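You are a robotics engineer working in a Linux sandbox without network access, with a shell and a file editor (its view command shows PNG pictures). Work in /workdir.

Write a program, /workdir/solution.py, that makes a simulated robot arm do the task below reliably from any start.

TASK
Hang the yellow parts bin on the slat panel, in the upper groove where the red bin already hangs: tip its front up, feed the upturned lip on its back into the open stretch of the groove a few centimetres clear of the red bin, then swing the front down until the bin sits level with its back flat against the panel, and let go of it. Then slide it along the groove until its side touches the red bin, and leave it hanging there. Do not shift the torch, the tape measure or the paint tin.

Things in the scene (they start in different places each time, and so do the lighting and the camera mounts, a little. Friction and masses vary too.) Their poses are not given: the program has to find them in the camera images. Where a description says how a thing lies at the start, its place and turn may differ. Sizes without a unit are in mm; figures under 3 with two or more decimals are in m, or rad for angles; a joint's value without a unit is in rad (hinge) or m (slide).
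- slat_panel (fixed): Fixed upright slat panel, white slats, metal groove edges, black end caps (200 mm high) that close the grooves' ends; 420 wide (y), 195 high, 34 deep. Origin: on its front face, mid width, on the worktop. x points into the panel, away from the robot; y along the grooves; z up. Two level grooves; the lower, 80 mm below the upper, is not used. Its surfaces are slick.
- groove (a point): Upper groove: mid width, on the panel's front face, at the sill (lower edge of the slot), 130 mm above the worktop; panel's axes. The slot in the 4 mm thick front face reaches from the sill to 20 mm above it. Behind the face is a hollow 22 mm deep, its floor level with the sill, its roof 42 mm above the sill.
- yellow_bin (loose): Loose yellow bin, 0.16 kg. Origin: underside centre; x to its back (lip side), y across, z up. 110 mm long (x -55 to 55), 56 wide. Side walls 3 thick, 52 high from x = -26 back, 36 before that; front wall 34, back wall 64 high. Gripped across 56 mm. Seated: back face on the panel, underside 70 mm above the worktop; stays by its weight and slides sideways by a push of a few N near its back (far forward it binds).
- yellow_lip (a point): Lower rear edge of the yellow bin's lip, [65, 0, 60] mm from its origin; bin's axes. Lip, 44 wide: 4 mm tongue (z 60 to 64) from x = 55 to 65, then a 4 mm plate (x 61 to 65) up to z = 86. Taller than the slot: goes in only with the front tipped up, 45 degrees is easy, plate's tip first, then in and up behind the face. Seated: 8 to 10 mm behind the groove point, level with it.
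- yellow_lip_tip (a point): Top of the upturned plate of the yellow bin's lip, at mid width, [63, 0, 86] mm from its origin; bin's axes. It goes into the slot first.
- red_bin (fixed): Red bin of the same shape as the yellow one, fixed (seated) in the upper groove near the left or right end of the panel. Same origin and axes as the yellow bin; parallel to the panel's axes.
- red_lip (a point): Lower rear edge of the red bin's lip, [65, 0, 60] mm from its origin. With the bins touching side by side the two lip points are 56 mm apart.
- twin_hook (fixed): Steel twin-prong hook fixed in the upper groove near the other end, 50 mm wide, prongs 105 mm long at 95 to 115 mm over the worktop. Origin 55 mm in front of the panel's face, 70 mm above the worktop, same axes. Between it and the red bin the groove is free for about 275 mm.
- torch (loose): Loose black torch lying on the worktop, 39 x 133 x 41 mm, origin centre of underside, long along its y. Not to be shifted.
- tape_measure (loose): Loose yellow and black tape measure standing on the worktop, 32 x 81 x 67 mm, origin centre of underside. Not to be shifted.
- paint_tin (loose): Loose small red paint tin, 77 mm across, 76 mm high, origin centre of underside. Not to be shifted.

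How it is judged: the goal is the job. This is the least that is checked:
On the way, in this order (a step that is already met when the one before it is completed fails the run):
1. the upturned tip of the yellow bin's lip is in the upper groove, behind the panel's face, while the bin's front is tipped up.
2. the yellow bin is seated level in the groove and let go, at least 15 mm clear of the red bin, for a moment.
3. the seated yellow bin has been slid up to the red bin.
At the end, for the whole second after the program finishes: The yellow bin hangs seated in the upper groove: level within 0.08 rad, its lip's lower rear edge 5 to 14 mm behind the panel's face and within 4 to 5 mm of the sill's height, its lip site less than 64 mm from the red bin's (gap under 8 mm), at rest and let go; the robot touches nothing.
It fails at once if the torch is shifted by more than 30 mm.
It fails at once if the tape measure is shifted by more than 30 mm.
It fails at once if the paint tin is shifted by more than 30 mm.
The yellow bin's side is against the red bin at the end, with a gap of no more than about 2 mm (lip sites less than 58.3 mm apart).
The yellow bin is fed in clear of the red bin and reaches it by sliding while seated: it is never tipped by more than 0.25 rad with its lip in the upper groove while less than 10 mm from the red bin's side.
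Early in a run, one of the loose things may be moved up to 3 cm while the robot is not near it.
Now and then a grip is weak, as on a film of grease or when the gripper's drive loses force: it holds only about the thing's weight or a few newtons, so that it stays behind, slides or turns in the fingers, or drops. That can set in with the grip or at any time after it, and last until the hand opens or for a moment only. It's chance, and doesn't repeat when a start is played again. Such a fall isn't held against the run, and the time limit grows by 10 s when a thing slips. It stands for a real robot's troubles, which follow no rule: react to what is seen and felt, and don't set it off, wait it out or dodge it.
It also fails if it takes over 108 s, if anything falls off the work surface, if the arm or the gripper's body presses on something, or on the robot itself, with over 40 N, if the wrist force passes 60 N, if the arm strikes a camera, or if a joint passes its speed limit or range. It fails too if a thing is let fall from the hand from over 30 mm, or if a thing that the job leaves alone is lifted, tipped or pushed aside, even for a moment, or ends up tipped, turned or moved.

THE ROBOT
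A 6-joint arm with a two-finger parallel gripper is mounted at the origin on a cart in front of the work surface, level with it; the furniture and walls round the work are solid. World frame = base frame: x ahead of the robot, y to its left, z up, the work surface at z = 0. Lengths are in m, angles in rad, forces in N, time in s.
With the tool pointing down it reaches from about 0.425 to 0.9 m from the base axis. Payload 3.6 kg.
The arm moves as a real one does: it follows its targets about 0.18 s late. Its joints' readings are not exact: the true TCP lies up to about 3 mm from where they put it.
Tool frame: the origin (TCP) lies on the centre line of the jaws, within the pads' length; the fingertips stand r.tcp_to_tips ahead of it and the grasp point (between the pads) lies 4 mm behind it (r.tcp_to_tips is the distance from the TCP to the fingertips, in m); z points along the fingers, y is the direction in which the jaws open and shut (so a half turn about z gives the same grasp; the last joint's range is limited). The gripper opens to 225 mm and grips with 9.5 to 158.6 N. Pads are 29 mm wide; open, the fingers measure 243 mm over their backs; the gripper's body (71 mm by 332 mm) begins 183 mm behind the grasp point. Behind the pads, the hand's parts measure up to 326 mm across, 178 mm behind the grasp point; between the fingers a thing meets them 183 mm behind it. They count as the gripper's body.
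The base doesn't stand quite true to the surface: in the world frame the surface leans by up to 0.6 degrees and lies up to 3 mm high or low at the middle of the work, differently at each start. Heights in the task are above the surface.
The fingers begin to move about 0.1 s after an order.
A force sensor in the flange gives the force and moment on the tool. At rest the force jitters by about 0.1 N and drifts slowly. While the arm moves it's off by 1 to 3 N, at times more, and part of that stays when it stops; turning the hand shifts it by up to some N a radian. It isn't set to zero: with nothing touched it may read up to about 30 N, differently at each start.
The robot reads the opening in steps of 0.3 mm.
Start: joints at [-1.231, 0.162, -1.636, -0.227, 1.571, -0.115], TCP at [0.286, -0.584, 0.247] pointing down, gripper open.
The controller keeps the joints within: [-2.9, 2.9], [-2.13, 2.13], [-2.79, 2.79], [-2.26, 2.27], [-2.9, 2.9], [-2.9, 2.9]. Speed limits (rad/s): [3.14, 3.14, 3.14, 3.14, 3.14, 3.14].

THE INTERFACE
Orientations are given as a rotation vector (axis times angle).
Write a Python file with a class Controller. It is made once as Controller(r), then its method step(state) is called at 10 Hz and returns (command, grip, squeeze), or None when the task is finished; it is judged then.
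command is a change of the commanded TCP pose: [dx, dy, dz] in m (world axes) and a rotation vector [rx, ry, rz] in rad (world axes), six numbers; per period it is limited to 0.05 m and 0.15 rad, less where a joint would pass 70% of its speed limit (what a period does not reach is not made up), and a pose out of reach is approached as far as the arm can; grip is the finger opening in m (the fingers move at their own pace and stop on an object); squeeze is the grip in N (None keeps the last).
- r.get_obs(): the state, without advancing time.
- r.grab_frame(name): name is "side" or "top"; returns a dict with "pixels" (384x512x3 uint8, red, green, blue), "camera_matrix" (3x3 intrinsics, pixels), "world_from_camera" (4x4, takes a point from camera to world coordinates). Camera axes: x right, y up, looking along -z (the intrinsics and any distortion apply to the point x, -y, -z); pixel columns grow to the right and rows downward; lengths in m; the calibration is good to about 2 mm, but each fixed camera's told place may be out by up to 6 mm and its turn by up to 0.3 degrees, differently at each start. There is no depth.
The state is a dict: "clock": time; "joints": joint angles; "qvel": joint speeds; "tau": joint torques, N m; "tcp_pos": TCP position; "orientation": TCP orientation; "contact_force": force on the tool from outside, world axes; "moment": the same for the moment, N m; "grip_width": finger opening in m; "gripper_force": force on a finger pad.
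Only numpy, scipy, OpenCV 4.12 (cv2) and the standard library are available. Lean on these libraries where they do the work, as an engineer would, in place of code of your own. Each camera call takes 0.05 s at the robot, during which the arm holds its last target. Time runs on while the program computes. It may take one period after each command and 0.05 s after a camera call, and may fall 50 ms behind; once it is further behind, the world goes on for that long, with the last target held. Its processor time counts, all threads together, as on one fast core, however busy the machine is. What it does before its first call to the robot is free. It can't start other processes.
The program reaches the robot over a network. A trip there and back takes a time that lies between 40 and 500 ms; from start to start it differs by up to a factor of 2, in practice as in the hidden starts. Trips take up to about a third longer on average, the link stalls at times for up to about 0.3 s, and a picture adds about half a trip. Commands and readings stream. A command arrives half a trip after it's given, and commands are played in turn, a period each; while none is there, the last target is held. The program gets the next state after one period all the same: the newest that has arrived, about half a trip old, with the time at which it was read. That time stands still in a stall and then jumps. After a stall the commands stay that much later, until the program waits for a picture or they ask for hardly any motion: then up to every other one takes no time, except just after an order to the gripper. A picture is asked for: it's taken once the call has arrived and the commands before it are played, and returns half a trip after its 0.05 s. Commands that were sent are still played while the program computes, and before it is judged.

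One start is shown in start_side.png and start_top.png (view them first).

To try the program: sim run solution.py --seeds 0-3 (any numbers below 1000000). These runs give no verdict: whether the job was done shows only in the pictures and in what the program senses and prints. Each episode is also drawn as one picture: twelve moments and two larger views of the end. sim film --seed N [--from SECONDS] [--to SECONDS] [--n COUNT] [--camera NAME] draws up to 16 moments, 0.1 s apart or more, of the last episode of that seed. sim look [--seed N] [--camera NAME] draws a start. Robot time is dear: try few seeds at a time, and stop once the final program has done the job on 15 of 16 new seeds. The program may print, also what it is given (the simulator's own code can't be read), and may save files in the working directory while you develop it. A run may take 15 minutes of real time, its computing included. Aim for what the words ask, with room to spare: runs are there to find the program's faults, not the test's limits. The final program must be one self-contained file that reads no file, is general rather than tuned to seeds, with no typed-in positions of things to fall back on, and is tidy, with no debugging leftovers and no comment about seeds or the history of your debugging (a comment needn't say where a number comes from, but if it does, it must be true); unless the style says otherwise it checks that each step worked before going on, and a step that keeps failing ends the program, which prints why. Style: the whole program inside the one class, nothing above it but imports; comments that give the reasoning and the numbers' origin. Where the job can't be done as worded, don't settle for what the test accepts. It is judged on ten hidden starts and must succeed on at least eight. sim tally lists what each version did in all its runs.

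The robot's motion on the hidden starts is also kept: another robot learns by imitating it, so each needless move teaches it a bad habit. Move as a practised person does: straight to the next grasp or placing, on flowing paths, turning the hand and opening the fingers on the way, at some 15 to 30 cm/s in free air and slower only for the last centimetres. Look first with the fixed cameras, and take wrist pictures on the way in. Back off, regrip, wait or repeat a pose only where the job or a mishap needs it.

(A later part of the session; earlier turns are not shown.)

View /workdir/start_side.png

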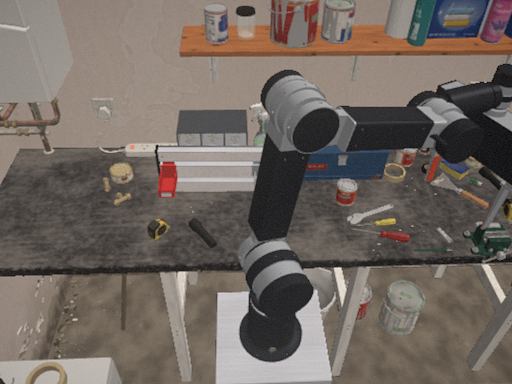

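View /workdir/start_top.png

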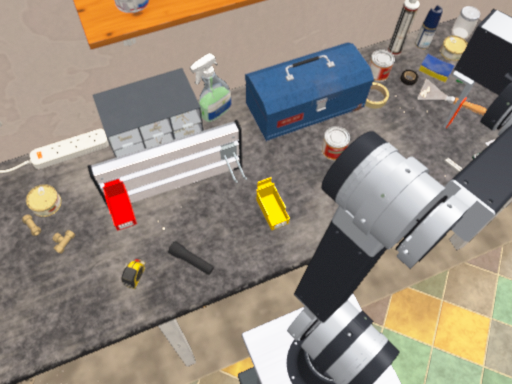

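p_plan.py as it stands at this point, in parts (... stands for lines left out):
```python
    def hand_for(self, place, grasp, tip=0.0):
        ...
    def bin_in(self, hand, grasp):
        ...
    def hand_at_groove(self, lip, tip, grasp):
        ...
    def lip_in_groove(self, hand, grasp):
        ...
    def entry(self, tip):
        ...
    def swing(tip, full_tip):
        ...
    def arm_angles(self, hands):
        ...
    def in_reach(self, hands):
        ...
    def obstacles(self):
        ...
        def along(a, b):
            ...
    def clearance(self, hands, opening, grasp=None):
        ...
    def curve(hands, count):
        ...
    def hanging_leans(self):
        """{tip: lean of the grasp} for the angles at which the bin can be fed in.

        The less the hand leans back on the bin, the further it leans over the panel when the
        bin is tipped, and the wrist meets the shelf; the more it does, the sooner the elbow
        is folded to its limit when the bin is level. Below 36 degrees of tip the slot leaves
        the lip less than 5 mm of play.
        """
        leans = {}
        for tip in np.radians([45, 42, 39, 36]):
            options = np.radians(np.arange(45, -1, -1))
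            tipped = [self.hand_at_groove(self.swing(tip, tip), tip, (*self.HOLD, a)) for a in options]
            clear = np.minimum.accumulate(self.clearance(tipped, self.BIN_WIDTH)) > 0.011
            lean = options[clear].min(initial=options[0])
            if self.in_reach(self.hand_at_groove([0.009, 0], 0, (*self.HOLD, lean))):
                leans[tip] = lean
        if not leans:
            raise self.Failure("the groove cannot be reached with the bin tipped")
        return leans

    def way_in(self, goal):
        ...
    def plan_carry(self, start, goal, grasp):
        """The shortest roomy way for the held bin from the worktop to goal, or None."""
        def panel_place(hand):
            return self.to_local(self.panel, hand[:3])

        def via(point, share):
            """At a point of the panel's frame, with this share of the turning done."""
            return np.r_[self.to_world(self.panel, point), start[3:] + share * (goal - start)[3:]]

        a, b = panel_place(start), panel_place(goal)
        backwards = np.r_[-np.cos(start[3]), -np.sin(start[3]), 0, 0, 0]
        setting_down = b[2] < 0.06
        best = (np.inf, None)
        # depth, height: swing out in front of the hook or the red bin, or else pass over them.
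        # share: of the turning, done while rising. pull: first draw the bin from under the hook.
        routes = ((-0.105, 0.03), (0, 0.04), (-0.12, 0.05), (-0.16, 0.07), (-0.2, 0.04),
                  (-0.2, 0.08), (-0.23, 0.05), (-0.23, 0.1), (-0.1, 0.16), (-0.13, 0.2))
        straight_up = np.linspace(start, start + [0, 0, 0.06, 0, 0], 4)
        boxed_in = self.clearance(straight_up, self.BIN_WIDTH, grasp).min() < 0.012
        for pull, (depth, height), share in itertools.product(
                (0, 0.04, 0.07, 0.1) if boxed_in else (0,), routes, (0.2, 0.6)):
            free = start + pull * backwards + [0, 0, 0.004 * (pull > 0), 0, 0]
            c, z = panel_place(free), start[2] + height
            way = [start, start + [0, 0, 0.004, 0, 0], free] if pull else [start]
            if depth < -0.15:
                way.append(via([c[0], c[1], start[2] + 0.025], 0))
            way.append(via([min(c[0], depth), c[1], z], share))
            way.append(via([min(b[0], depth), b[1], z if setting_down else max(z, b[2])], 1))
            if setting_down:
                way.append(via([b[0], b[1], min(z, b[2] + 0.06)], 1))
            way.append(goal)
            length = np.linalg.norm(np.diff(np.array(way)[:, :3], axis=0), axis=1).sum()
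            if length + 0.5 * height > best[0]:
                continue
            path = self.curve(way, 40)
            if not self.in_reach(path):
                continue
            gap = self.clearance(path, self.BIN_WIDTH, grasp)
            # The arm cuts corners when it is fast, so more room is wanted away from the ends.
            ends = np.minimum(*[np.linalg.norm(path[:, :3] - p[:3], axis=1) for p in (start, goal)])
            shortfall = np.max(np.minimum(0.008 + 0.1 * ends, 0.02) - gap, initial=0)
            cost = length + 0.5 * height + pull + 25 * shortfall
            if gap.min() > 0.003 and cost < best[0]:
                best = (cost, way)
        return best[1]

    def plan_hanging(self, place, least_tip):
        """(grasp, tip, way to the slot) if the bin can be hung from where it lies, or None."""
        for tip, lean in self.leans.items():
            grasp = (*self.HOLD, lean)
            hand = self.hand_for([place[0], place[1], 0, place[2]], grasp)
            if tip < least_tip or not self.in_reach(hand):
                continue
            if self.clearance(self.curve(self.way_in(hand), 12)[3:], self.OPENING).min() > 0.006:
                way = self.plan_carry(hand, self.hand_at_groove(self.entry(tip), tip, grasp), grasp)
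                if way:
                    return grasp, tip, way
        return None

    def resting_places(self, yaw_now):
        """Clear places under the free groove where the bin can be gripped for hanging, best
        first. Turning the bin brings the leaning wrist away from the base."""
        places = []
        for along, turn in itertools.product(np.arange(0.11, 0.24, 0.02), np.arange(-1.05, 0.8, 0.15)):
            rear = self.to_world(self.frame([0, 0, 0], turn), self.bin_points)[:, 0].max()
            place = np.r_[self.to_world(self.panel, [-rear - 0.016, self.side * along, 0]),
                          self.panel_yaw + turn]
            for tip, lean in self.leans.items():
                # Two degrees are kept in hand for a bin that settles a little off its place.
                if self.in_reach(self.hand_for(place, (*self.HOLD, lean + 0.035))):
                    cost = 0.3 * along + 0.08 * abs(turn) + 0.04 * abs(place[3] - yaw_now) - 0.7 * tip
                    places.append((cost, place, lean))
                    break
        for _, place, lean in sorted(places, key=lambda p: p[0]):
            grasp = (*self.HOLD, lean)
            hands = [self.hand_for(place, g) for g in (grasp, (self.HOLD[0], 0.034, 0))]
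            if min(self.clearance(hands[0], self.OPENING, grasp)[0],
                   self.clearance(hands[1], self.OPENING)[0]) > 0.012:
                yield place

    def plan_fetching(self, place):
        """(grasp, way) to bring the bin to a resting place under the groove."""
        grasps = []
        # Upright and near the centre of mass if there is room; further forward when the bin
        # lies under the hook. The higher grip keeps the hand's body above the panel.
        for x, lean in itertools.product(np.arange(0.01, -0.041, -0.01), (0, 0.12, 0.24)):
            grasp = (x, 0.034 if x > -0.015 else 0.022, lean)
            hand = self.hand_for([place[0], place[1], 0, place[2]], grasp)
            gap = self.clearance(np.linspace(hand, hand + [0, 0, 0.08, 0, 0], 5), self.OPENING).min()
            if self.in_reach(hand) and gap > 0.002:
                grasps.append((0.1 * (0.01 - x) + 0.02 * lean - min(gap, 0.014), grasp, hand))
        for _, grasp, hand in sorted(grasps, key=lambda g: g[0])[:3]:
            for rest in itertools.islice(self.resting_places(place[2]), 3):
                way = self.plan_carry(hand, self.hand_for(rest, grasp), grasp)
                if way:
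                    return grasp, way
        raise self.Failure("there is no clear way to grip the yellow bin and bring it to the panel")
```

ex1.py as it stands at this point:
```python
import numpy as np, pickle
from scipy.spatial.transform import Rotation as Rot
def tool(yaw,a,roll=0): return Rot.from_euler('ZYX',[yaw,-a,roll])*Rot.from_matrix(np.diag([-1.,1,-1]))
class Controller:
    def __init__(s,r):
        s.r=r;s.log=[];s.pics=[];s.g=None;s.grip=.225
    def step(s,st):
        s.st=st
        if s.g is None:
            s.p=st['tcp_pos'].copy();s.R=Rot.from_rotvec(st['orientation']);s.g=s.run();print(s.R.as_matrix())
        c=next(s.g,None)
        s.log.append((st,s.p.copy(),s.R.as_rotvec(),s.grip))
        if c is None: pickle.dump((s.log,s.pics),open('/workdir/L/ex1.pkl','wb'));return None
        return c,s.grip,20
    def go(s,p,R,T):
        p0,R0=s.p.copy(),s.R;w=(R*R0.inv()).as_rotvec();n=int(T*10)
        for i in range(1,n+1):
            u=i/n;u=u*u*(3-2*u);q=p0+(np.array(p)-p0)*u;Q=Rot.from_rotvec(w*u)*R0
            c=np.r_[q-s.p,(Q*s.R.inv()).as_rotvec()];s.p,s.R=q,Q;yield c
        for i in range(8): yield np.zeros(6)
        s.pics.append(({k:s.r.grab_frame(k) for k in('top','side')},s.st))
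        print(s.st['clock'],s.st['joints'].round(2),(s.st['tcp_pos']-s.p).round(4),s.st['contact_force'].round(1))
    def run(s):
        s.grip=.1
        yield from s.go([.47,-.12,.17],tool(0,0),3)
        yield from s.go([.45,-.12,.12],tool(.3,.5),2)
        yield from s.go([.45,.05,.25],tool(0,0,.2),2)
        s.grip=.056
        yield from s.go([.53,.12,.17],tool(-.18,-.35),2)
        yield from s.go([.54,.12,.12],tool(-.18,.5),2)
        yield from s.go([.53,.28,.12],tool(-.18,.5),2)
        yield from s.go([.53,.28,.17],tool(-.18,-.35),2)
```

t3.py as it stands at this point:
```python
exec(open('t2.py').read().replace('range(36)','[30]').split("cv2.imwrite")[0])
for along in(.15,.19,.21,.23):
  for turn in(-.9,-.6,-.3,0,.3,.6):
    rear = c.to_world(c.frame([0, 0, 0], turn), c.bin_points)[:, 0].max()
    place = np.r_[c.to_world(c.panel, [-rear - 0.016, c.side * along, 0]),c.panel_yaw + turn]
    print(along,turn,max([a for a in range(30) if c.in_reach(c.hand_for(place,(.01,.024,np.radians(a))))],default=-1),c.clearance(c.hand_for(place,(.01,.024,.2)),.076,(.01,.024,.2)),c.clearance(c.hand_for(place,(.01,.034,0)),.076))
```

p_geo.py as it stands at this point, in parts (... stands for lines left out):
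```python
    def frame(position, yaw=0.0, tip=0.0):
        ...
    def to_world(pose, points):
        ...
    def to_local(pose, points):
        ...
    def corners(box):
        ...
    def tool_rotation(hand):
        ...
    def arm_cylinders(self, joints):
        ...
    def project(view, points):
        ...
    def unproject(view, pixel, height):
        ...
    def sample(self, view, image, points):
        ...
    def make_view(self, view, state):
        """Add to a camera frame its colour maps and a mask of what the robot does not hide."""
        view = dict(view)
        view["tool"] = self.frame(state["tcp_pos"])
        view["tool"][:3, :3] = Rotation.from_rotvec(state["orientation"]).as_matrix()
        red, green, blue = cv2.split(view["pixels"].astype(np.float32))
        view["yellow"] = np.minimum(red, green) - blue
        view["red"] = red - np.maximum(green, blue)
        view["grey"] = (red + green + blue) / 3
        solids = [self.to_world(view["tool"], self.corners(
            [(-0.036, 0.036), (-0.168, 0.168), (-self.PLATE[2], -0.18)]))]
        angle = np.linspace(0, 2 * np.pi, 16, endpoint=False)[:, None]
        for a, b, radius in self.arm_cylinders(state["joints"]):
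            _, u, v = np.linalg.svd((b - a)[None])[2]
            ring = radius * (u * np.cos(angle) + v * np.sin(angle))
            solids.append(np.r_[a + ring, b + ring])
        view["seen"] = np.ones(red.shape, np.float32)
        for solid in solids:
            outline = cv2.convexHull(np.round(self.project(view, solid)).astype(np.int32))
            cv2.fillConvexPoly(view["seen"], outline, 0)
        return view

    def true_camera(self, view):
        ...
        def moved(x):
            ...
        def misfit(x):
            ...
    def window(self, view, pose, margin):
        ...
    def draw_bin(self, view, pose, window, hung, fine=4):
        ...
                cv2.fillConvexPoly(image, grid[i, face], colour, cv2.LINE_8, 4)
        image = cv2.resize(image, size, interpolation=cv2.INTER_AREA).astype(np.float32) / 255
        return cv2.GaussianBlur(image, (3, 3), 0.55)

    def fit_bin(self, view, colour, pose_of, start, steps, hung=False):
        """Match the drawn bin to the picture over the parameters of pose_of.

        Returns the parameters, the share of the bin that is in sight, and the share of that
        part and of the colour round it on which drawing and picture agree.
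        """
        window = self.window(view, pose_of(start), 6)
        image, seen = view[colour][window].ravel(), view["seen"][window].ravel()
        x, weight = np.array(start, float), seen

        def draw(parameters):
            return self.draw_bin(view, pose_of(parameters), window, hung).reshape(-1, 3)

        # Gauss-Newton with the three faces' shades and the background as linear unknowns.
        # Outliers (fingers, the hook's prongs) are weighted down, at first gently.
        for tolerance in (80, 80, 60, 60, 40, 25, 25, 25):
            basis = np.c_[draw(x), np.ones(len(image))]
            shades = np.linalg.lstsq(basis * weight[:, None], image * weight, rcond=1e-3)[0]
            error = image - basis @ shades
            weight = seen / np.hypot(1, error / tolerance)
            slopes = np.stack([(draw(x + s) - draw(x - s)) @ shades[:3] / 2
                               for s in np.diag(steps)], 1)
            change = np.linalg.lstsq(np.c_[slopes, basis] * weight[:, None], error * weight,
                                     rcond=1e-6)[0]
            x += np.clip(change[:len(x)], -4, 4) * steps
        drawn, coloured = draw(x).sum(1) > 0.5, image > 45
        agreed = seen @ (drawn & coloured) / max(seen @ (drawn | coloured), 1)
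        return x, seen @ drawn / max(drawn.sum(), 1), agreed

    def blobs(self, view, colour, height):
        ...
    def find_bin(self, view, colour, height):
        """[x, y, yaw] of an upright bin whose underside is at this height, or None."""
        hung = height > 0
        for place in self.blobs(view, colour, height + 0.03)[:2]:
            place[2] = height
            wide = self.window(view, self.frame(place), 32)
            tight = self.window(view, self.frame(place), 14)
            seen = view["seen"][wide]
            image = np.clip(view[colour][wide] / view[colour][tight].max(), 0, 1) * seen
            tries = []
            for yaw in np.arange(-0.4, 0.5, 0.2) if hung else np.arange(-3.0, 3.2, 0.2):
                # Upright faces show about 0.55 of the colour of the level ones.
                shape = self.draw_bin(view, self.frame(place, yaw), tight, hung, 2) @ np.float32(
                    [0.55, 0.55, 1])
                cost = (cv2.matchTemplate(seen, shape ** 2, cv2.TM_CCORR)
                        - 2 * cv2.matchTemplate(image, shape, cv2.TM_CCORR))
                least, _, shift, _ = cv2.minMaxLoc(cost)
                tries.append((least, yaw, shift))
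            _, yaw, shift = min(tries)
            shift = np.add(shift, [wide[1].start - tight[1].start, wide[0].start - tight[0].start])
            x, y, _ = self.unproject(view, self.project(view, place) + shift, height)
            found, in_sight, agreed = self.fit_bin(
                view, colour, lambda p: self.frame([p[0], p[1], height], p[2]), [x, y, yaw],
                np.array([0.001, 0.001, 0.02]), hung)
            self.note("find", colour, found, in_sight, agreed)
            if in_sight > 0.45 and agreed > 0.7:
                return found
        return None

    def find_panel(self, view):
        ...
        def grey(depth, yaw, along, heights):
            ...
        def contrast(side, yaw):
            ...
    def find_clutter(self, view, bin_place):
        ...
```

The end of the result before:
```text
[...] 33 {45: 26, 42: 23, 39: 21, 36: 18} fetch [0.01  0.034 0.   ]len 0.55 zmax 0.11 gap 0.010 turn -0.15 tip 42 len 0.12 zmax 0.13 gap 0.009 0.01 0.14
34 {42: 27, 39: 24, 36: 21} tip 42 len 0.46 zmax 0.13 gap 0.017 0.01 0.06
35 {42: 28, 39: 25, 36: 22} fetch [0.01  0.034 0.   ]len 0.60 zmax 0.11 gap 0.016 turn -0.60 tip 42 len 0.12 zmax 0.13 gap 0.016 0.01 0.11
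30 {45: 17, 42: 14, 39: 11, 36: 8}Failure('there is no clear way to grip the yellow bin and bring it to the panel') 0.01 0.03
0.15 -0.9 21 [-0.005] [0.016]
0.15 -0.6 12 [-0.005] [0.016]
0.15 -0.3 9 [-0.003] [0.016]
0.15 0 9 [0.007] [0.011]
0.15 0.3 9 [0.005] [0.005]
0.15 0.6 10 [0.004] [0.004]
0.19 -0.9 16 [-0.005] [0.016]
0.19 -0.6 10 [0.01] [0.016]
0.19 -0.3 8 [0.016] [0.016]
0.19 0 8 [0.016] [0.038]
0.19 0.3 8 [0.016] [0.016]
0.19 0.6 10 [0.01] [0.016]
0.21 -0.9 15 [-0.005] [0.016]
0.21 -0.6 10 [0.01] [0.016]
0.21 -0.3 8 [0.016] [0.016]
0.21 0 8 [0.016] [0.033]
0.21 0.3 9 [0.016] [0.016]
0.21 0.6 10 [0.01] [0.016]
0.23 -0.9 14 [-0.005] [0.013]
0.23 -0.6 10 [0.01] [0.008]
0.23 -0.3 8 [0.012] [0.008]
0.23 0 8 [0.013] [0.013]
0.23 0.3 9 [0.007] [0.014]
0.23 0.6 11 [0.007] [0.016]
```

```bash
cd /workdir; python3 - <<'E'
s=open('p_plan.py').read()
s=s.replace("[45, 42, 39, 36]","[45, 42, 39, 36, 33]").replace('''Below 36 degrees of tip the slot leaves
        the lip less than 5 mm of play.''','''The slot leaves the lip 7 mm of
        play at 45 degrees and 3.5 mm at 33, which is the last resort.''')
a=s.index("            grasp = (*self.HOLD, lean)\n            hands = [self.hand_for(place, g)");b=s.index("                yield place")
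s=s[:a]+'''            grasp = (*self.HOLD, lean)
            leaning, upright = [self.hand_for(place, g) for g in (grasp, (self.HOLD[0], 0.034, 0))]
            rising = np.linspace(leaning, leaning + [0, 0, 0.09, 0, 0], 4)
            if min(self.clearance(rising, self.OPENING, grasp).min(),
                   self.clearance(upright, self.OPENING)[0]) > 0.012:
'''+s[b:]
open('p_plan.py','w').write(s)
E
python3 t2.py
cat > p_move.py <<'E'

    # ------------------------------------------------------------------ moving and feeling

    def command(self, hand):
        """The change of pose that takes the commanded hand to this one."""
        turn = self.tool_rotation(hand) * self.tool_rotation(self.hand).inv()
        change = np.r_[hand[:3] - self.hand[:3], turn.as_rotvec()]
        self.hand = np.array(hand)
        return change

    def hold_still(self, periods):
        for _ in range(periods):
            yield np.zeros(6)

    def wait_until(self, condition, seconds):
        """Hold still until the readings, which come late, meet the condition."""
        for _ in range(int(seconds * 10)):
            if condition():
                return True
            yield np.zeros(6)
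        return condition()

    def sensed_hand(self):
        rotation = Rotation.from_rotvec(self.state["orientation"]) * Rotation.from_rotvec([np.pi, 0, 0])
        yaw, pitch, _ = rotation.as_euler("ZYX")
        return np.r_[self.state["tcp_pos"], yaw, -pitch]

    def arrived(self, within=0.0015):
        return np.linalg.norm(self.state["tcp_pos"] - self.hand[:3]) < within

    def force(self):
        """The force on the tool in the panel's axes; it has an unknown, slowly changing zero."""
        return self.state["contact_force"] @ self.panel[:3, :3]

    def timed(self, way, speed, end_speed):
        """The hands, one per period, along a rounded way, speeding up and slowing smoothly."""
        path = self.curve(way, 160)
        # Turning by 1 rad counts as 0.25 m, and a joint's 1 rad as 0.18 m: at full speed that
        # is 1.6 rad/s, well under the 2.2 rad/s at which commands are cut.
        steps = np.diff(path, axis=0) * [1, 1, 1, 0.25, 0.25]
        size = np.linalg.norm(steps, axis=1) + 1e-9
        length = np.maximum(size, 0.18 * abs(np.diff(self.arm_angles(path), axis=0)).max(1))
        bend = np.linalg.norm(np.diff(steps / size[:, None], axis=0), axis=1) / length[1:]
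        acceleration = 0.45
        limit = np.r_[0, np.minimum(speed, np.sqrt(acceleration / (bend + 1e-6))), end_speed]
        distance = np.r_[0, np.cumsum(length)]
        speeds = np.sqrt(np.min(limit ** 2 + 2 * acceleration * abs(distance[:, None] - distance), 1))
        times = np.r_[0, np.cumsum(2 * length / (speeds[1:] + speeds[:-1]))]
        ticks = np.linspace(0, times[-1], int(np.ceil(times[-1] / 0.1)) + 1)[1:]
        return np.stack([np.interp(ticks, times, column) for column in path.T], 1)

    def move(self, *way, speed=0.28, end_speed=0.0):
        for hand in self.timed([self.hand, *way], speed, end_speed):
            yield self.command(hand)

    def feel(self, direction, speed, reach, zero, threshold):
        """Creep along a direction of the panel's frame until something pushes back. Returns
        the hand as it was at that moment, or None if the way was free."""
        start, world = self.hand, np.r_[self.panel[:3, :3] @ direction, 0, 0]
        gone, overdue = 0.0, 0
        while overdue < 15 and not (overdue > 3 and self.arrived()):
            if (zero - self.force()) @ direction > threshold:
                return self.sensed_hand()
            gone = min(gone + 0.1 * speed, reach)
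            overdue += gone == reach
            yield self.command(start + gone * world)
        return None

    def look(self, name):
        view = self.robot.grab_frame(name)
        self.state = self.robot.get_obs()
        view = self.make_view(view, self.state)
        if name == "top" and self.camera is not None:
            view["world_from_camera"] = self.camera
        return view

    def holding(self):
        return abs(self.state["grip_width"] - self.BIN_WIDTH) < 0.005

    # ------------------------------------------------------------------ the job

    def locate_bin(self):
        """Look for the yellow bin on the worktop, and bring the rest of the scene up to date."""
        view = self.look("top")
        if self.first_view is None:
            self.first_view = view
            self.find_panel(view)
        else:
            camera = self.true_camera({**view, "world_from_camera": self.first_view["world_from_camera"]})
            if camera is not None:
                self.camera = view["world_from_camera"] = camera
                self.find_panel({**self.first_view, "world_from_camera": camera})
        self.note("panel", self.panel[:2, 3], self.panel_yaw, self.side)
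        place = self.find_bin(view, "yellow", 0)
        if place is None:
            place = self.find_bin(self.look("side"), "yellow", 0)
        if place is not None:
            self.find_clutter(view, place)
        return place

    def pick(self, place, grasp):
        yield from self.move(*self.way_in(self.hand_for([place[0], place[1], 0, place[2]], grasp))[1:],
                             speed=0.2)
        yield from self.hold_still(1)
        self.grip, self.squeeze = 0.0, 40.0
        yield from self.wait_until(lambda: self.state["grip_width"] < self.BIN_WIDTH + 0.002, 2)
        yield from self.hold_still(1)
        return self.holding()

    def carry(self, way):
        """Follow a way with the bin; give up as soon as the fingers are empty."""
        for hand in self.timed(way, 0.25, 0.0):
            if not self.holding():
                return False
            if way[-1][2] < 0.06 and np.linalg.norm(hand[:3] - way[-1][:3]) < 0.02:
                self.squeeze = 12.0  # the worktop may come early: let the bin yield in the fingers
            yield self.command(hand)
        return self.holding()

    def release(self):
        self.grip = self.OPENING
        yield from self.hold_still(3)

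    def check_held(self, grasp):
        """Compare the held bin in the top picture with where the hand should have it."""
        view = self.look("top")
        hand = self.sensed_hand()
        ray = self.to_local(self.panel, hand[:3]) - self.to_local(self.panel, view["world_from_camera"][:3, 3])
        across = np.array([-ray[2], 0, ray[0]]) / np.hypot(ray[0], ray[2])

        def pose_of(p):
            shift = self.panel[:3, :3] @ (p[0] * across + [0, p[1], 0])
            return self.bin_in(hand + np.r_[shift, 0, -p[2]], grasp)

        found, in_sight, agreed = self.fit_bin(view, "yellow", pose_of, np.zeros(3),
                                               np.array([0.001, 0.001, 0.02]))
        self.note("held", found, in_sight, agreed, hand - self.hand)
        return found, across[::2]

    def hang(self, grasp, tip):
        yield from self.hold_still(2)
        found, across = self.check_held(grasp)
        zero = self.force()
        seen = found[0]
        raised = np.r_[self.panel[:3, :3] @ [0.016, 0, -seen * across[1]], 0, 0]
        yield from self.move(self.hand + raised, speed=0.05, end_speed=0.01)
        self.note("touch")
        touch = yield from self.feel(np.array([1, 0, 0]), 0.01, 0.024, zero, 3.0)
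        if touch is None:
            raise self.Failure("no touch")
        normal = np.array([np.cos(tip), -np.sin(tip)])
        miss = np.linalg.solve([across, normal], [seen, -normal @ self.lip_in_groove(touch, grasp)])
        self.note("miss", miss, self.force() - zero, self.lip_in_groove(self.hand, grasp) - self.lip_in_groove(touch, grasp))
        inside = self.swing(tip, tip) - miss
        up = np.array([np.sin(tip), np.cos(tip)])
        now = self.lip_in_groove(self.hand, grasp)
        free = inside + up * (up @ (now - inside) + 0.002)
        yield from self.move(self.hand_at_groove(free, tip, grasp), self.hand_at_groove(free + 0.004 * up, tip, grasp),
                             self.hand_at_groove(inside, tip, grasp), speed=0.03)
        self.note("swing")
        for angle in tip * (1 + np.cos(np.linspace(0, np.pi, 28)[1:])) / 2:
            yield self.command(self.hand_at_groove(self.swing(angle, tip) - miss * angle / tip, angle, grasp))
        yield from self.hold_still(8)
        self.note("lower")
        touch = yield from self.feel(np.array([0, 0, -1]), 0.008, 0.012, self.force(), 3.0)
        self.note("sill", None if touch is None else self.lip_in_groove(touch, grasp))
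        if touch is not None:
            yield self.command(np.r_[self.hand[:2], touch[2], self.hand[3:]])
        yield from self.hold_still(2)
        yield from self.release()

    def slide(self):
        def hand(x, along, z, lean):
            return np.r_[self.to_world(self.panel, [x - 0.055, self.side * along, 0.07 + z]), self.panel_yaw, lean]

        along = self.BIN_WIDTH + self.FEED_GAP
        self.note("hop")
        yield from self.move(hand(0.005, along, 0.075, 0.3), speed=0.15)
        self.grip, self.squeeze = 0.026, 9.5
        yield from self.move(hand(0.028, along + 0.021, 0.08, 0.1), hand(0.028, along + 0.021, 0.038, 0.1), speed=0.12)
        yield from self.hold_still(3)
        self.check_hung(along)
        zero = self.force()
        self.note("push")
        yield from self.move(hand(0.028, 0.056 + 0.015 + 0.005, 0.038, 0.1), speed=0.04, end_speed=0.008)
        touch = yield from self.feel(np.array([0, -self.side, 0]), 0.008, 0.012, zero, 6.0)
        self.note("red", None if touch is None else self.side * self.to_local(self.panel, touch[:3])[1] - 0.015)
        yield from self.hold_still(8)
        yield from self.move(hand(0.028, 0.056 + 0.02, 0.038, 0.1), hand(0.028, 0.056 + 0.02, 0.06, 0.1), hand(0.02, 0.056 + 0.02, 0.11, 0.05), speed=0.15)
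        yield from self.hold_still(2)
        self.check_hung(0.056)

    def check_hung(self, along):
        view = self.look("top")
        found, in_sight, agreed = self.fit_bin(
            view, "yellow", lambda p: self.panel @ self.frame([p[0] - 0.055, self.side * p[1], 0.07]),
            [0, along], np.array([0.001, 0.001]), True)
        self.note("hung", found, in_sight, agreed)

    def run(self):
        self.hand = self.sensed_hand()
        place = self.locate_bin()
        self.leans = self.hanging_leans()
        self.grip = self.OPENING
        over = np.r_[place[:2], 0.145, place[2], 0]
        yield from self.move(np.r_[0.25 * self.hand[:2] + 0.75 * place[:2], 0.2, over[3:]], over)
        for attempt in range(3):
            yield from self.hold_still(2)
            place = self.locate_bin()
            self.leans = self.hanging_leans()
            plan = self.plan_hanging(place, 0.67 if attempt == 0 else 0)
            if plan is None:
                grasp, way = self.plan_fetching(place)
                self.note("fetch", np.array(grasp), way[-1])
                yield from self.pick(place, grasp)
                yield from self.carry(way)
                yield from self.hold_still(2)
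                yield from self.release()
                continue
            grasp, tip, way = plan
            self.note("hang", np.array(grasp), tip)
            yield from self.pick(place, grasp)
            yield from self.carry(way)
            yield from self.hang(grasp, tip)
            yield from self.slide()
            return
E
cat > p_dev.py <<'E'


import pickle, os
np.set_printoptions(precision=4, suppress=True, linewidth=200)
Base = Controller
class Controller(Base):
    def __init__(s, r):
        s.log = []; s.pics = []; s.notes = []
        super().__init__(r)
    def note(s, *a):
        s.notes.append((len(s.log), a))
        if a[0] not in ('torch',) and a[:2] != ('find', 'red'):
            print('%.1f' % s.state['clock'], *[round(float(x), 4) if isinstance(x, (float, np.floating)) else x for x in a])
    def look(s, name):
        v = super().look(name)
        s.pics.append(({k: v[k] for k in ('pixels', 'camera_matrix', 'world_from_camera')}, s.state, name))
        return v
    def step(s, st):
        try: c = super().step(st)
        except Exception:
            import traceback; print(traceback.format_exc()); c = None
        s.log.append((st, s.hand.copy(), s.grip))
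        if c is None:
            n = len([f for f in os.listdir('/workdir/L') if f.startswith('r')]); n = '%d_%d' % (n, int(abs(s.log[0][0]['contact_force'][0]) * 100))
            pickle.dump((s.log, s.pics, s.notes, s.panel), open(f'/workdir/L/r{n}.pkl', 'wb')); print('log', n)
        return c
E
cat > mk.sh <<'E'
cat p_head.py p_const.py p_geo.py p_plan.py p_move.py p_dev.py > dev.py
E
sh mk.sh; sim run dev.py --seeds 0 --film
```

```text
0 {42: 30, 39: 27, 36: 24, 33: 21} fetch [0.01  0.034 0.   ]len 0.50 zmax 0.11 gap 0.016 turn -0.30 tip 42 len 0.13 zmax 0.13 gap 0.016 0.02 0.12
1 {42: 29, 39: 26, 36: 24, 33: 21} fetch [0.01  0.034 0.   ]len 0.46 zmax 0.11 gap 0.016 turn -0.60 tip 42 len 0.12 zmax 0.13 gap 0.016 0.02 0.13
2 {42: 30, 39: 27, 36: 24, 33: 21} fetch [0.01  0.034 0.   ]len 0.59 zmax 0.11 gap 0.016 turn -0.15 tip 42 len 0.17 zmax 0.13 gap 0.016 0.02 0.12
3 {45: 26, 42: 23, 39: 20, 36: 18, 33: 15} fetch [0.01  0.034 0.   ]len 0.59 zmax 0.19 gap 0.013 turn -0.15 tip 45 len 0.12 zmax 0.13 gap 0.007 0.02 0.15
4 {42: 28, 39: 25, 36: 22, 33: 19} fetch [0.01  0.034 0.   ]len 0.47 zmax 0.07 gap 0.016 turn -0.60 tip 42 len 0.13 zmax 0.13 gap 0.016 0.02 0.12
5 {45: 30, 42: 27, 39: 25, 36: 22, 33: 19} tip 42 len 0.45 zmax 0.22 gap 0.018 0.02 0.06
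6 {45: 25, 42: 23, 39: 20, 36: 17, 33: 14} fetch [-0.04   0.022  0.   ]len 0.46 zmax 0.12 gap 0.007 turn -0.30 tip 45 len 0.16 zmax 0.13 gap 0.008 0.02 0.25
7 {42: 30, 39: 27, 36: 24, 33: 21} tip 42 len 0.55 zmax 0.22 gap 0.015 0.02 0.08
8 {45: 27, 42: 24, 39: 21, 36: 19, 33: 16} fetch [0.01  0.034 0.   ]len 0.59 zmax 0.19 gap 0.009 turn -0.45TypeError("'NoneType' object is not subscriptable") 0.02 0.45
9 {42: 31, 39: 28, 36: 26, 33: 23} fetch [0.01  0.034 0.   ]len 0.54 zmax 0.11 gap 0.013 turn -0.60 tip 42 len 0.12 zmax 0.13 gap 0.007 0.02 0.13
10 {39: 28, 36: 25, 33: 22} fetch [0.01  0.034 0.   ]len 0.45 zmax 0.07 gap 0.016 turn -0.45 tip 39 len 0.11 zmax 0.13 gap 0.016 0.02 0.11
11 {45: 30, 42: 28, 39: 25, 36: 22, 33: 19} fetch [0.01  0.034 0.   ]len 0.66 zmax 0.23 gap 0.016 turn -0.15 tip 45 len 0.12 zmax 0.13 gap 0.012 0.02 0.16
12 {45: 30, 42: 27, 39: 24, 36: 22, 33: 19} fetch [0.01  0.034 0.   ]len 0.46 zmax 0.10 gap 0.016 turn -0.45 tip 45 len 0.12 zmax 0.13 gap 0.012 0.02 0.12
13 {42: 21, 39: 18, 36: 15, 33: 12} fetch [0.01  0.034 0.   ]len 0.65 zmax 0.11 gap 0.016 turn 0.00 tip 42 len 0.17 zmax 0.13 gap 0.016 0.02 0.12
14 {42: 32, 39: 29, 36: 27, 33: 24} fetch [0.01  0.034 0.   ]len 0.46 zmax 0.11 gap 0.016 turn -0.45 tip 42 len 0.12 zmax 0.13 gap 0.016 0.02 0.12
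15 {45: 30, 42: 27, 39: 24, 36: 21, 33: 19} fetch [0.01  0.034 0.   ]len 0.54 zmax 0.07 gap 0.016 turn -0.45 tip 45 len 0.12 zmax 0.13 gap 0.016 0.02 0.13
16 {42: 31, 39: 28, 36: 26, 33: 23} fetch [0.01  0.034 0.   ]len 0.56 zmax 0.11 gap 0.016 turn -0.45 tip 42 len 0.12 zmax 0.13 gap 0.016 0.02 0.12
17 {42: 29, 39: 27, 36: 24, 33: 21} tip 42 len 0.52 zmax 0.22 gap 0.016 0.02 0.08
18 {45: 26, 42: 23, 39: 20, 36: 17, 33: 14} fetch [0.01  0.034 0.   ]len 0.56 zmax 0.11 gap 0.005 turn -0.30 tip 45 len 0.12 zmax 0.13 gap 0.008 0.02 0.35
19 {45: 30, 42: 27, 39: 24, 36: 21, 33: 18} fetch [-0.01   0.034  0.   ]len 0.67 zmax 0.23 gap 0.004 turn -0.15 tip 45 len 0.12 zmax 0.13 gap 0.004 0.02 0.38
20 {45: 29, 42: 26, 39: 23, 36: 20, 33: 17} fetch [0.01  0.034 0.   ]len 0.64 zmax 0.19 gap 0.015 turn -0.45 tip 45 len 0.12 zmax 0.13 gap 0.003 0.02 0.18
21 {42: 23, 39: 20, 36: 17, 33: 15} fetch [-0.02   0.022  0.   ]len 0.51 zmax 0.06 gap 0.004 turn -0.60 tip 42 len 0.12 zmax 0.13 gap 0.013 0.02 0.35
22 {45: 37, 42: 34, 39: 31, 36: 28, 33: 25} fetch [0.01  0.034 0.   ]len 0.65 zmax 0.23 gap 0.016 turn -0.30 tip 45 len 0.12 zmax 0.13 gap 0.008 0.02 0.17
23 {45: 30, 42: 27, 39: 24, 36: 21, 33: 18} fetch [0.01  0.034 0.   ]len 0.53 zmax 0.11 gap 0.014 turn -0.30 tip 45 len 0.13 zmax 0.13 gap 0.005 0.02 0.13
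24 {42: 29, 39: 26, 36: 23, 33: 20} fetch [0.01  0.034 0.   ]len 0.50 zmax 0.11 gap 0.016 turn -0.60 tip 42 len 0.12 zmax 0.13 gap 0.016 0.02 0.12
25 {45: 28, 42: 25, 39: 22, 36: 19, 33: 16} fetch [0.01  0.034 0.   ]len 0.62 zmax 0.19 gap 0.009 turn -0.15 tip 45 len 0.17 zmax 0.13 gap 0.005 0.02 0.16
26 {45: 27, 42: 24, 39: 21, 36: 18, 33: 16} fetch [-0.02   0.022  0.   ]len 0.43 zmax 0.07 gap 0.004 turn -0.60 tip 45 len 0.13 zmax 0.13 gap 0.007 0.02 0.36
27 {42: 25, 39: 22, 36: 19, 33: 16} fetch [0.01  0.034 0.   ]len 0.47 zmax 0.11 gap 0.016 turn -0.45 tip 42 len 0.12 zmax 0.13 gap 0.016 0.02 0.12
28 {42: 30, 39: 27, 36: 25, 33: 22} fetch [0.01  0.034 0.   ]len 0.61 zmax 0.11 gap 0.016 turn -0.30 tip 42 len 0.11 zmax 0.13 gap 0.008 0.02 0.14
29 {45: 30, 42: 27, 39: 24, 36: 21, 33: 18} tip 45 len 0.55 zmax 0.22 gap 0.014 0.02 0.07
30 {45: 17, 42: 14, 39: 11, 36: 8, 33: 5}Failure('there is no clear way to grip the yellow bin and bring it to the panel') 0.02 0.03
31 {39: 30, 36: 27, 33: 24} fetch [0.01  0.034 0.   ]len 0.36 zmax 0.07 gap 0.016 turn -0.60 tip 39 len 0.11 zmax 0.13 gap 0.016 0.02 0.12
32 {45: 30, 42: 27, 39: 24, 36: 21, 33: 18} fetch [0.01  0.034 0.   ]len 0.59 zmax 0.11 gap 0.015 turn -0.45 tip 45 len 0.13 zmax 0.13 gap 0.014 0.02 0.14
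33 {45: 26, 42: 23, 39: 21, 36: 18, 33: 15} fetch [0.01  0.034 0.   ]len 0.55 zmax 0.11 gap 0.010 turn -0.15 tip 42 len 0.12 zmax 0.13 gap 0.009 0.02 0.15
34 {42: 27, 39: 24, 36: 21, 33: 18} tip 42 len 0.46 zmax 0.13 gap 0.017 0.02 0.07
35 {42: 28, 39: 25, 36: 22, 33: 19} fetch [0.01  0.034 0.   ]len 0.60 zmax 0.11 gap 0.016 turn -0.60 tip 42 len 0.12 zmax 0.13 gap 0.016 0.02 0.12
seed 0: ran (5.39 s, 0.36 s of it while the program computed)
  peaks (forces smoothed over 0.04 s; joint_speed as a share of its limit): {'wrist_N': 1.64, 'joint_speed': 0.15}
  printed:
    0.2 panel [ 0.6195 -0.0185] -0.1813 1
    0.2 find yellow [ 0.5077 -0.1118  0.17  ] 1.0 0.9384
    3.8 panel [ 0.614  -0.0157] -0.1791 1
    3.8 find yellow [ 0.5066 -0.1264 -2.972 ] 0.8682 0.8281
    Stopped: there is no clear way to grip the yellow bin and bring it to the panel
    log 0_684
seed 0 drawn, picture: /workdir/pics/film_38_0.png
1 run
```

```bash
cd /workdir; cat > t3.py <<'E'
src=open('t2.py').read().split("cv2.imwrite")[0]
for sd in (3,8,20,23,30):
  exec(src.replace('range(36)',f'[{sd}]'))
  O=c.obstacles()
  if sd==30:
    for x in(.01,-.01,-.03,-.04):
      g=(x,.03,0);h=c.hand_for([*y[:2],0,y[2]],g);r=[]
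      for o in O: c.obstacles=lambda:[o];r.append(c.clearance(np.linspace(h,h+[0,0,.08,0,0],5),.076).min())
      print(x,c.in_reach(h),np.array(r))
    del c.obstacles;print(len(list(c.resting_places(.4))));continue
  g=(.01,.024,c.leans[np.radians(45)]);h=c.hand_for(np.r_[T[:0,0],c.bin_in(way[-1],(.01,.034,0))[:3,3],way[-1][3]],g)
  p=c.curve(P[2],12) if P else np.linspace(h,h+[0,0,.09,0,0],4)
  for o in O: c.obstacles=lambda:[o];print(c.clearance(p,.056,g))
  print(c.arm_angles(p)[:,2:4].T)
import glob
l,pics,n,_=pickle.load(open(glob.glob('L/r0_*')[0],'rb'))
cv2.imwrite('z.png',cv2.resize(pics[1][0]['pixels'][60:260,180:420,::-1],None,fx=4,fy=4))
E
python3 t3.py
```

View /workdir/z.png

```text
3 {45: 26, 42: 23, 39: 20, 36: 18, 33: 15} fetch [0.01  0.034 0.   ]len 0.59 zmax 0.19 gap 0.013 turn -0.15 tip 45 len 0.12 zmax 0.13 gap 0.007 0.02 0.16
[0.016 0.013 0.01  0.009 0.008 0.008 0.01  0.012 0.014 0.016 0.018 0.018]
[0.057 0.057 0.056 0.055 0.052 0.048 0.042 0.037 0.033 0.03  0.029 0.028]
[0.078 0.089 0.103 0.118 0.13  0.135 0.142 0.147 0.151 0.155 0.156 0.157]
[0.013 0.013 0.011 0.009 0.01  0.015 0.025 0.031 0.034 0.036 0.038 0.038]
[0.034 0.034 0.034 0.04  0.05  0.064 0.076 0.085 0.091 0.094 0.096 0.097]
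[0.352 0.326 0.298 0.267 0.23  0.19  0.146 0.109 0.08  0.06  0.048 0.044]
[0.374 0.348 0.321 0.292 0.257 0.217 0.173 0.136 0.107 0.087 0.075 0.071]
[[-2.608 -2.572 -2.513 -2.43  -2.324 -2.197 -2.053 -1.923 -1.818 -1.74  -1.693 -1.676]
 [-1.998 -1.78  -1.541 -1.294 -1.048 -0.806 -0.573 -0.387 -0.247 -0.149 -0.091 -0.072]]
8 {45: 27, 42: 24, 39: 21, 36: 19, 33: 16} fetch [0.01  0.034 0.   ]len 0.59 zmax 0.19 gap 0.009 turn -0.45TypeError("'NoneType' object is not subscriptable") 0.02 0.49
[0.016 0.016 0.016 0.016]
[0.023 0.026 0.031 0.035]
[0.119 0.134 0.134 0.134]
[0.014 0.014 0.014 0.027]
[0.034 0.034 0.039 0.059]
[0.335 0.319 0.305 0.294]
[0.356 0.341 0.328 0.317]
[[-2.578 -2.57  -2.551 -2.521]
 [-1.938 -1.8   -1.655 -1.508]]
20 {45: 29, 42: 26, 39: 23, 36: 20, 33: 17} fetch [0.01  0.034 0.   ]len 0.64 zmax 0.19 gap 0.015 turn -0.45 tip 45 len 0.12 zmax 0.13 gap 0.003 0.02 0.19
[0.016 0.013 0.01  0.008 0.007 0.007 0.009 0.011 0.014 0.016 0.018 0.018]
[0.023 0.026 0.031 0.035 0.036 0.036 0.034 0.032 0.03  0.029 0.028 0.028]
[0.123 0.121 0.122 0.127 0.134 0.144 0.148 0.151 0.153 0.155 0.157 0.157]
[0.019 0.016 0.011 0.006 0.01  0.026 0.039 0.046 0.05  0.053 0.053 0.053]
[0.063 0.061 0.058 0.057 0.062 0.074 0.088 0.1   0.108 0.113 0.116 0.116]
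[0.324 0.3   0.275 0.249 0.223 0.189 0.148 0.11  0.081 0.061 0.05  0.046]
[0.345 0.322 0.297 0.272 0.246 0.216 0.174 0.137 0.108 0.087 0.076 0.072]
[[-2.598 -2.581 -2.543 -2.479 -2.388 -2.269 -2.126 -1.994 -1.884 -1.803 -1.753 -1.737]
 [-2.029 -1.859 -1.653 -1.42  -1.17  -0.913 -0.661 -0.46  -0.31  -0.205 -0.143 -0.122]]
23 {45: 30, 42: 27, 39: 24, 36: 21, 33: 18} fetch [0.01  0.034 0.   ]len 0.53 zmax 0.11 gap 0.014 turn -0.30 tip 45 len 0.13 zmax 0.13 gap 0.005 0.02 0.15
[0.016 0.017 0.019 0.021 0.022 0.023 0.023 0.022 0.021 0.02  0.019 0.018]
[0.079 0.079 0.075 0.07  0.064 0.057 0.048 0.041 0.035 0.031 0.029 0.028]
[0.044 0.066 0.087 0.105 0.118 0.126 0.135 0.143 0.149 0.154 0.156 0.157]
[0.039 0.04  0.044 0.05  0.06  0.068 0.08  0.092 0.102 0.11  0.114 0.116]
[0.027 0.014 0.005 0.02  0.032 0.042 0.053 0.064 0.071 0.075 0.078 0.08 ]
[0.306 0.264 0.228 0.194 0.155 0.124 0.099 0.08  0.064 0.054 0.047 0.043]
[0.325 0.284 0.248 0.218 0.182 0.151 0.126 0.107 0.091 0.08  0.072 0.069]
[[-2.57  -2.532 -2.446 -2.34  -2.23  -2.129 -2.041 -1.965 -1.902 -1.856 -1.825 -1.813]
 [-2.022 -1.685 -1.35  -1.061 -0.824 -0.634 -0.485 -0.368 -0.278 -0.215 -0.178 -0.165]]
30 {45: 17, 42: 14, 39: 11, 36: 8, 33: 5}Failure('there is no clear way to grip the yellow bin and bring it to the panel') 0.02 0.03
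0.01 True [ 0.015  0.102 -0.013  0.189  0.096  0.194  0.219]
-0.01 True [ 0.025  0.11  -0.013  0.194  0.095  0.211  0.236]
-0.03 True [ 0.043  0.122 -0.012  0.2    0.093  0.228  0.253]
-0.04 True [ 0.052  0.128 -0.003  0.204  0.092  0.236  0.262]
10
```

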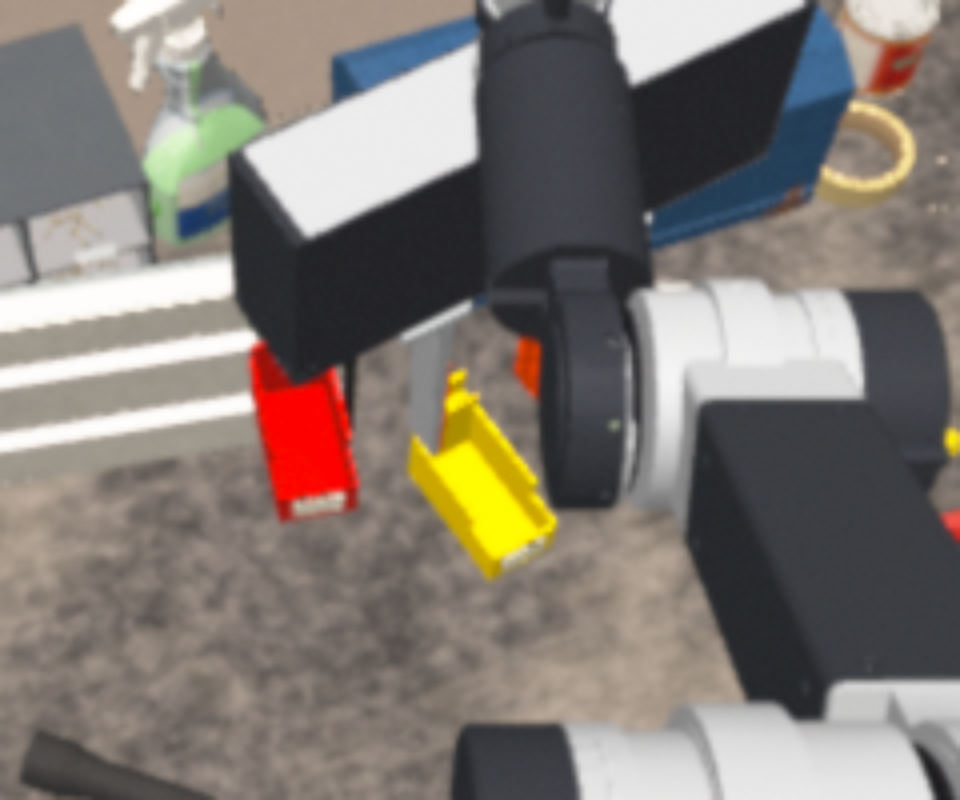

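```bash
cd /workdir; python3 - <<'E'
s=open('p_geo.py').read()
s=s.replace('''        solids = [self.to_world(view["tool"], self.corners(
            [(-0.036, 0.036), (-0.168, 0.168), (-self.PLATE[2], -0.18)]))]
''','''        pad = state["grip_width"] / 2 + np.array([0, 0.012])
        solids = [self.to_world(view["tool"], self.corners(box)) for box in (
            [(-0.036, 0.036), (-0.168, 0.168), (-self.PLATE[2], -0.18)],
            [(-0.0145, 0.0145), pad, (-0.18, 0.008)], [(-0.0145, 0.0145), -pad, (-0.18, 0.008)])]
''')
s=s.replace('''        Returns the parameters, the share of the bin that is in sight, and the share of that
        part and of the colour round it on which drawing and picture agree.
''','''        Returns the parameters, the share of the bin that is in sight, the share of that part
        and of the colour round it on which drawing and picture agree, and the misfit left.
''')
s=s.replace("        return x, seen @ drawn / max(drawn.sum(), 1), agreed","        return x, seen @ drawn / max(drawn.sum(), 1), agreed, seen @ np.log1p((error / 25) ** 2)")
a=s.index("            _, yaw, shift = min(tries)");b=s.index("            self.note(\"find\"")
s=s[:a]+'''            # With the lip hidden the bin looks much the same from either end: try both.
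            best = min(tries)
            fits = []
            for _, yaw, shift in [best, *sorted(t for t in tries if np.cos(t[1] - best[1]) < -0.8)[:1]]:
                shift = np.add(shift, [wide[1].start - tight[1].start, wide[0].start - tight[0].start])
                x, y, _ = self.unproject(view, self.project(view, place) + shift, height)
                fits.append(self.fit_bin(
                    view, colour, lambda p: self.frame([p[0], p[1], height], p[2]), [x, y, yaw],
                    np.array([0.001, 0.001, 0.02]), hung))
            found, in_sight, agreed, _ = min(fits, key=lambda fit: fit[3])
'''+s[b:]
s=s.replace('found, in_sight, agreed)\n','found, in_sight, agreed, [round(f[3]) for f in fits])\n')
open('p_geo.py','w').write(s)
s=open('p_move.py').read()
s=s.replace("found, in_sight, agreed = self","found, in_sight, agreed, _ = self")
open('p_move.py','w').write(s)
s=open('p_plan.py').read()
s=s.replace("        return best[1]\n","        return best\n").replace('"""The shortest roomy way for the held bin from the worktop to goal, or None."""','"""(cost, way): the shortest roomy way for the held bin from the worktop to goal."""')
s=s.replace("                way = self.plan_carry(hand, self.hand_at","                _, way = self.plan_carry(hand, self.hand_at")
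a=s.index("                    places.append((cost, place, lean))");b=s.index("    def plan_fetching")
s=s[:a]+'''                    places.append((cost, place, tip))
                    break
        usable = []
        for cost, place, tip in sorted(places, key=lambda p: p[0]):
            grasp = (*self.HOLD, self.leans[tip])
            leaning, upright = [self.hand_for(place, g) for g in (grasp, (self.HOLD[0], 0.034, 0))]
            if min(self.clearance(leaning, self.OPENING, grasp)[0],
                   self.clearance(upright, self.OPENING)[0]) > 0.012:
                onward, way = self.plan_carry(
                    leaning, self.hand_at_groove(self.entry(tip), tip, grasp), grasp)
                if way:
                    usable.append((cost + onward, place))
                    if onward < 0.21 or len(usable) == 8:  # a direct, roomy lift costs less
                        break
        return [place for _, place in sorted(usable, key=lambda p: p[0])]

'''+s[b:]
s=s.replace('''        for _, grasp, hand in sorted(grasps, key=lambda g: g[0])[:3]:
            for rest in itertools.islice(self.resting_places(place[2]), 3):
                way = self''','''        for rest in self.resting_places(place[2])[:3]:
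            for _, grasp, hand in sorted(grasps, key=lambda g: g[0])[:3]:
                _, way = self''').replace("np.arange(0.01, -0.041, -0.01)","np.arange(0.01, -0.051, -0.01)")
open('p_plan.py','w').write(s)
E
python3 t2.py | cut -d'}' -f2;sh mk.sh; sim run dev.py --seeds 0 --film
```

```text
 fetch [0.01  0.034 0.   ]len 0.50 zmax 0.11 gap 0.016 turn -0.30 tip 42 len 0.13 zmax 0.13 gap 0.016 0.02 0.14
 fetch [0.01  0.034 0.   ]len 0.46 zmax 0.11 gap 0.016 turn -0.60 tip 42 len 0.12 zmax 0.13 gap 0.016 0.02 0.14
 fetch [0.01  0.034 0.   ]len 0.59 zmax 0.11 gap 0.016 turn -0.15 tip 42 len 0.17 zmax 0.13 gap 0.016 0.02 0.14
 fetch [0.01  0.034 0.   ]len 0.59 zmax 0.11 gap 0.013 turn -0.15 tip 45 len 0.14 zmax 0.13 gap 0.013 0.02 0.16
 fetch [0.01  0.034 0.   ]len 0.47 zmax 0.07 gap 0.016 turn -0.60 tip 42 len 0.13 zmax 0.13 gap 0.016 0.02 0.14
 tip 42 len 0.45 zmax 0.22 gap 0.018 0.02 0.06
 fetch [-0.04   0.022  0.   ]len 0.45 zmax 0.12 gap 0.008 turn -0.45 tip 45 len 0.17 zmax 0.13 gap 0.009 0.02 0.49
 tip 42 len 0.55 zmax 0.22 gap 0.015 0.02 0.09
 fetch [0.01  0.034 0.   ]len 0.52 zmax 0.11 gap 0.015 turn -0.45 tip 45 len 0.13 zmax 0.13 gap 0.016 0.02 0.23
 fetch [0.01  0.034 0.   ]len 0.52 zmax 0.11 gap 0.016 turn -0.60 tip 42 len 0.13 zmax 0.13 gap 0.012 0.02 0.17
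 fetch [0.01  0.034 0.   ]len 0.45 zmax 0.07 gap 0.016 turn -0.45 tip 39 len 0.11 zmax 0.13 gap 0.016 0.02 0.13
 fetch [0.01  0.034 0.   ]len 0.66 zmax 0.23 gap 0.016 turn -0.15 tip 45 len 0.12 zmax 0.13 gap 0.012 0.02 0.18
 fetch [0.01  0.034 0.   ]len 0.46 zmax 0.10 gap 0.016 turn -0.45 tip 45 len 0.12 zmax 0.13 gap 0.012 0.02 0.14
 fetch [0.01  0.034 0.   ]len 0.65 zmax 0.11 gap 0.016 turn 0.00 tip 42 len 0.17 zmax 0.13 gap 0.016 0.02 0.13
 fetch [0.01  0.034 0.   ]len 0.46 zmax 0.11 gap 0.016 turn -0.45 tip 42 len 0.12 zmax 0.13 gap 0.016 0.02 0.14
 fetch [0.01  0.034 0.   ]len 0.54 zmax 0.07 gap 0.016 turn -0.45 tip 45 len 0.12 zmax 0.13 gap 0.016 0.02 0.14
 fetch [0.01  0.034 0.   ]len 0.56 zmax 0.11 gap 0.016 turn -0.45 tip 42 len 0.12 zmax 0.13 gap 0.016 0.02 0.14
 tip 42 len 0.52 zmax 0.22 gap 0.016 0.02 0.08
 fetch [0.01  0.034 0.   ]len 0.56 zmax 0.11 gap 0.005 turn -0.45 tip 45 len 0.12 zmax 0.13 gap 0.010 0.02 0.37
 fetch [-0.01   0.034  0.   ]len 0.53 zmax 0.11 gap 0.005 turn -0.15 tip 45 len 0.13 zmax 0.13 gap 0.010 0.02 0.4
 fetch [0.01  0.034 0.   ]len 0.61 zmax 0.11 gap 0.014 turn -0.60 tip 45 len 0.13 zmax 0.13 gap 0.014 0.02 0.2
 fetch [-0.02   0.022  0.   ]len 0.51 zmax 0.06 gap 0.004 turn -0.60 tip 42 len 0.12 zmax 0.13 gap 0.013 0.02 0.38
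 fetch [0.01  0.034 0.   ]len 0.54 zmax 0.11 gap 0.016 turn -0.45 tip 45 len 0.14 zmax 0.13 gap 0.014 0.02 0.25
 fetch [0.01  0.034 0.   ]len 0.61 zmax 0.23 gap 0.016 turn -0.30 tip 45 len 0.14 zmax 0.13 gap 0.013 0.02 0.2
 fetch [0.01  0.034 0.   ]len 0.50 zmax 0.11 gap 0.016 turn -0.60 tip 42 len 0.12 zmax 0.13 gap 0.016 0.02 0.13
 fetch [0.01  0.034 0.   ]len 0.54 zmax 0.11 gap 0.016 turn -0.45 tip 45 len 0.12 zmax 0.13 gap 0.014 0.02 0.17
 fetch [-0.02   0.022  0.   ]len 0.41 zmax 0.05 gap 0.005 turn 0.00 tip 39 len 0.11 zmax 0.13 gap 0.009 0.02 0.49
 fetch [0.01  0.034 0.   ]len 0.47 zmax 0.11 gap 0.016 turn -0.45 tip 42 len 0.12 zmax 0.13 gap 0.016 0.02 0.14
 fetch [0.01  0.034 0.   ]len 0.67 zmax 0.19 gap 0.016 turn 0.00 tip 42 len 0.17 zmax 0.13 gap 0.016 0.02 0.21
 tip 45 len 0.55 zmax 0.22 gap 0.014 0.02 0.08
 fetch [-0.05   0.022  0.   ]len 0.14 zmax 0.05 gap 0.010 turn 0.00 tip 36 len 0.15 zmax 0.12 gap 0.016 0.02 0.19
 fetch [0.01  0.034 0.   ]len 0.36 zmax 0.07 gap 0.016 turn -0.60 tip 39 len 0.11 zmax 0.13 gap 0.016 0.02 0.13
 fetch [0.01  0.034 0.   ]len 0.59 zmax 0.11 gap 0.015 turn -0.45 tip 45 len 0.13 zmax 0.13 gap 0.014 0.02 0.17
 fetch [0.01  0.034 0.   ]len 0.49 zmax 0.11 gap 0.016 turn -0.60 tip 45 len 0.16 zmax 0.13 gap 0.012 0.02 0.34
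 tip 42 len 0.46 zmax 0.13 gap 0.017 0.02 0.07
 fetch [0.01  0.034 0.   ]len 0.60 zmax 0.11 gap 0.016 turn -0.60 tip 42 len 0.12 zmax 0.13 gap 0.016 0.02 0.14
seed 0: ran (32.73 s, 0.67 s of it while the program computed)
  peaks (forces smoothed over 0.04 s; joint_speed as a share of its limit): {'wrist_N': 53.01, 'joint_speed': 0.43}
  printed:
    0.2 panel [ 0.6195 -0.0185] -0.1813 1
    0.2 find yellow [ 0.5077 -0.1118  0.17  ] 1.0 0.9384 [265, 1453]
    3.8 panel [ 0.614  -0.0157] -0.1791 1
    3.8 find yellow [ 0.5057 -0.1263  0.1717] 0.7488 0.9524 [162, 707]
    3.8 fetch [0.01  0.034 0.   ] [ 0.5664  0.1424  0.034  -0.4791  0.    ]
    10.2 panel [ 0.6135 -0.0172] -0.1788 1
    10.2 find yellow [ 0.5582  0.1482 -0.4835] 0.7436 0.9342 [195, 639]
    10.2 hang [0.01   0.024  0.5061] 0.733
    14.9 held [-0.001   0.0003  0.0034] 0.927 0.9121 [-0.0013  0.0003 -0.0003 -0.0011  0.0015]
    15.5 touch
    17.1 miss [-0.0009 -0.0004] [-6.6313 -0.4662  4.5272] [ 0.0041 -0.0004]
    17.8 swing
    21.3 lower
    23.0 sill [ 0.0105 -0.0002]
    23.6 hop
    26.7 hung [-0.0019  0.0935] 0.4343 0.8993
    26.7 push
    29.0 red 0.0568
    31.4 hung [-0.0019  0.056 ] 0.8382 0.9093
    log 1_684
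seed 0 drawn, picture: /workdir/pics/film_39_0.png
1 run
```

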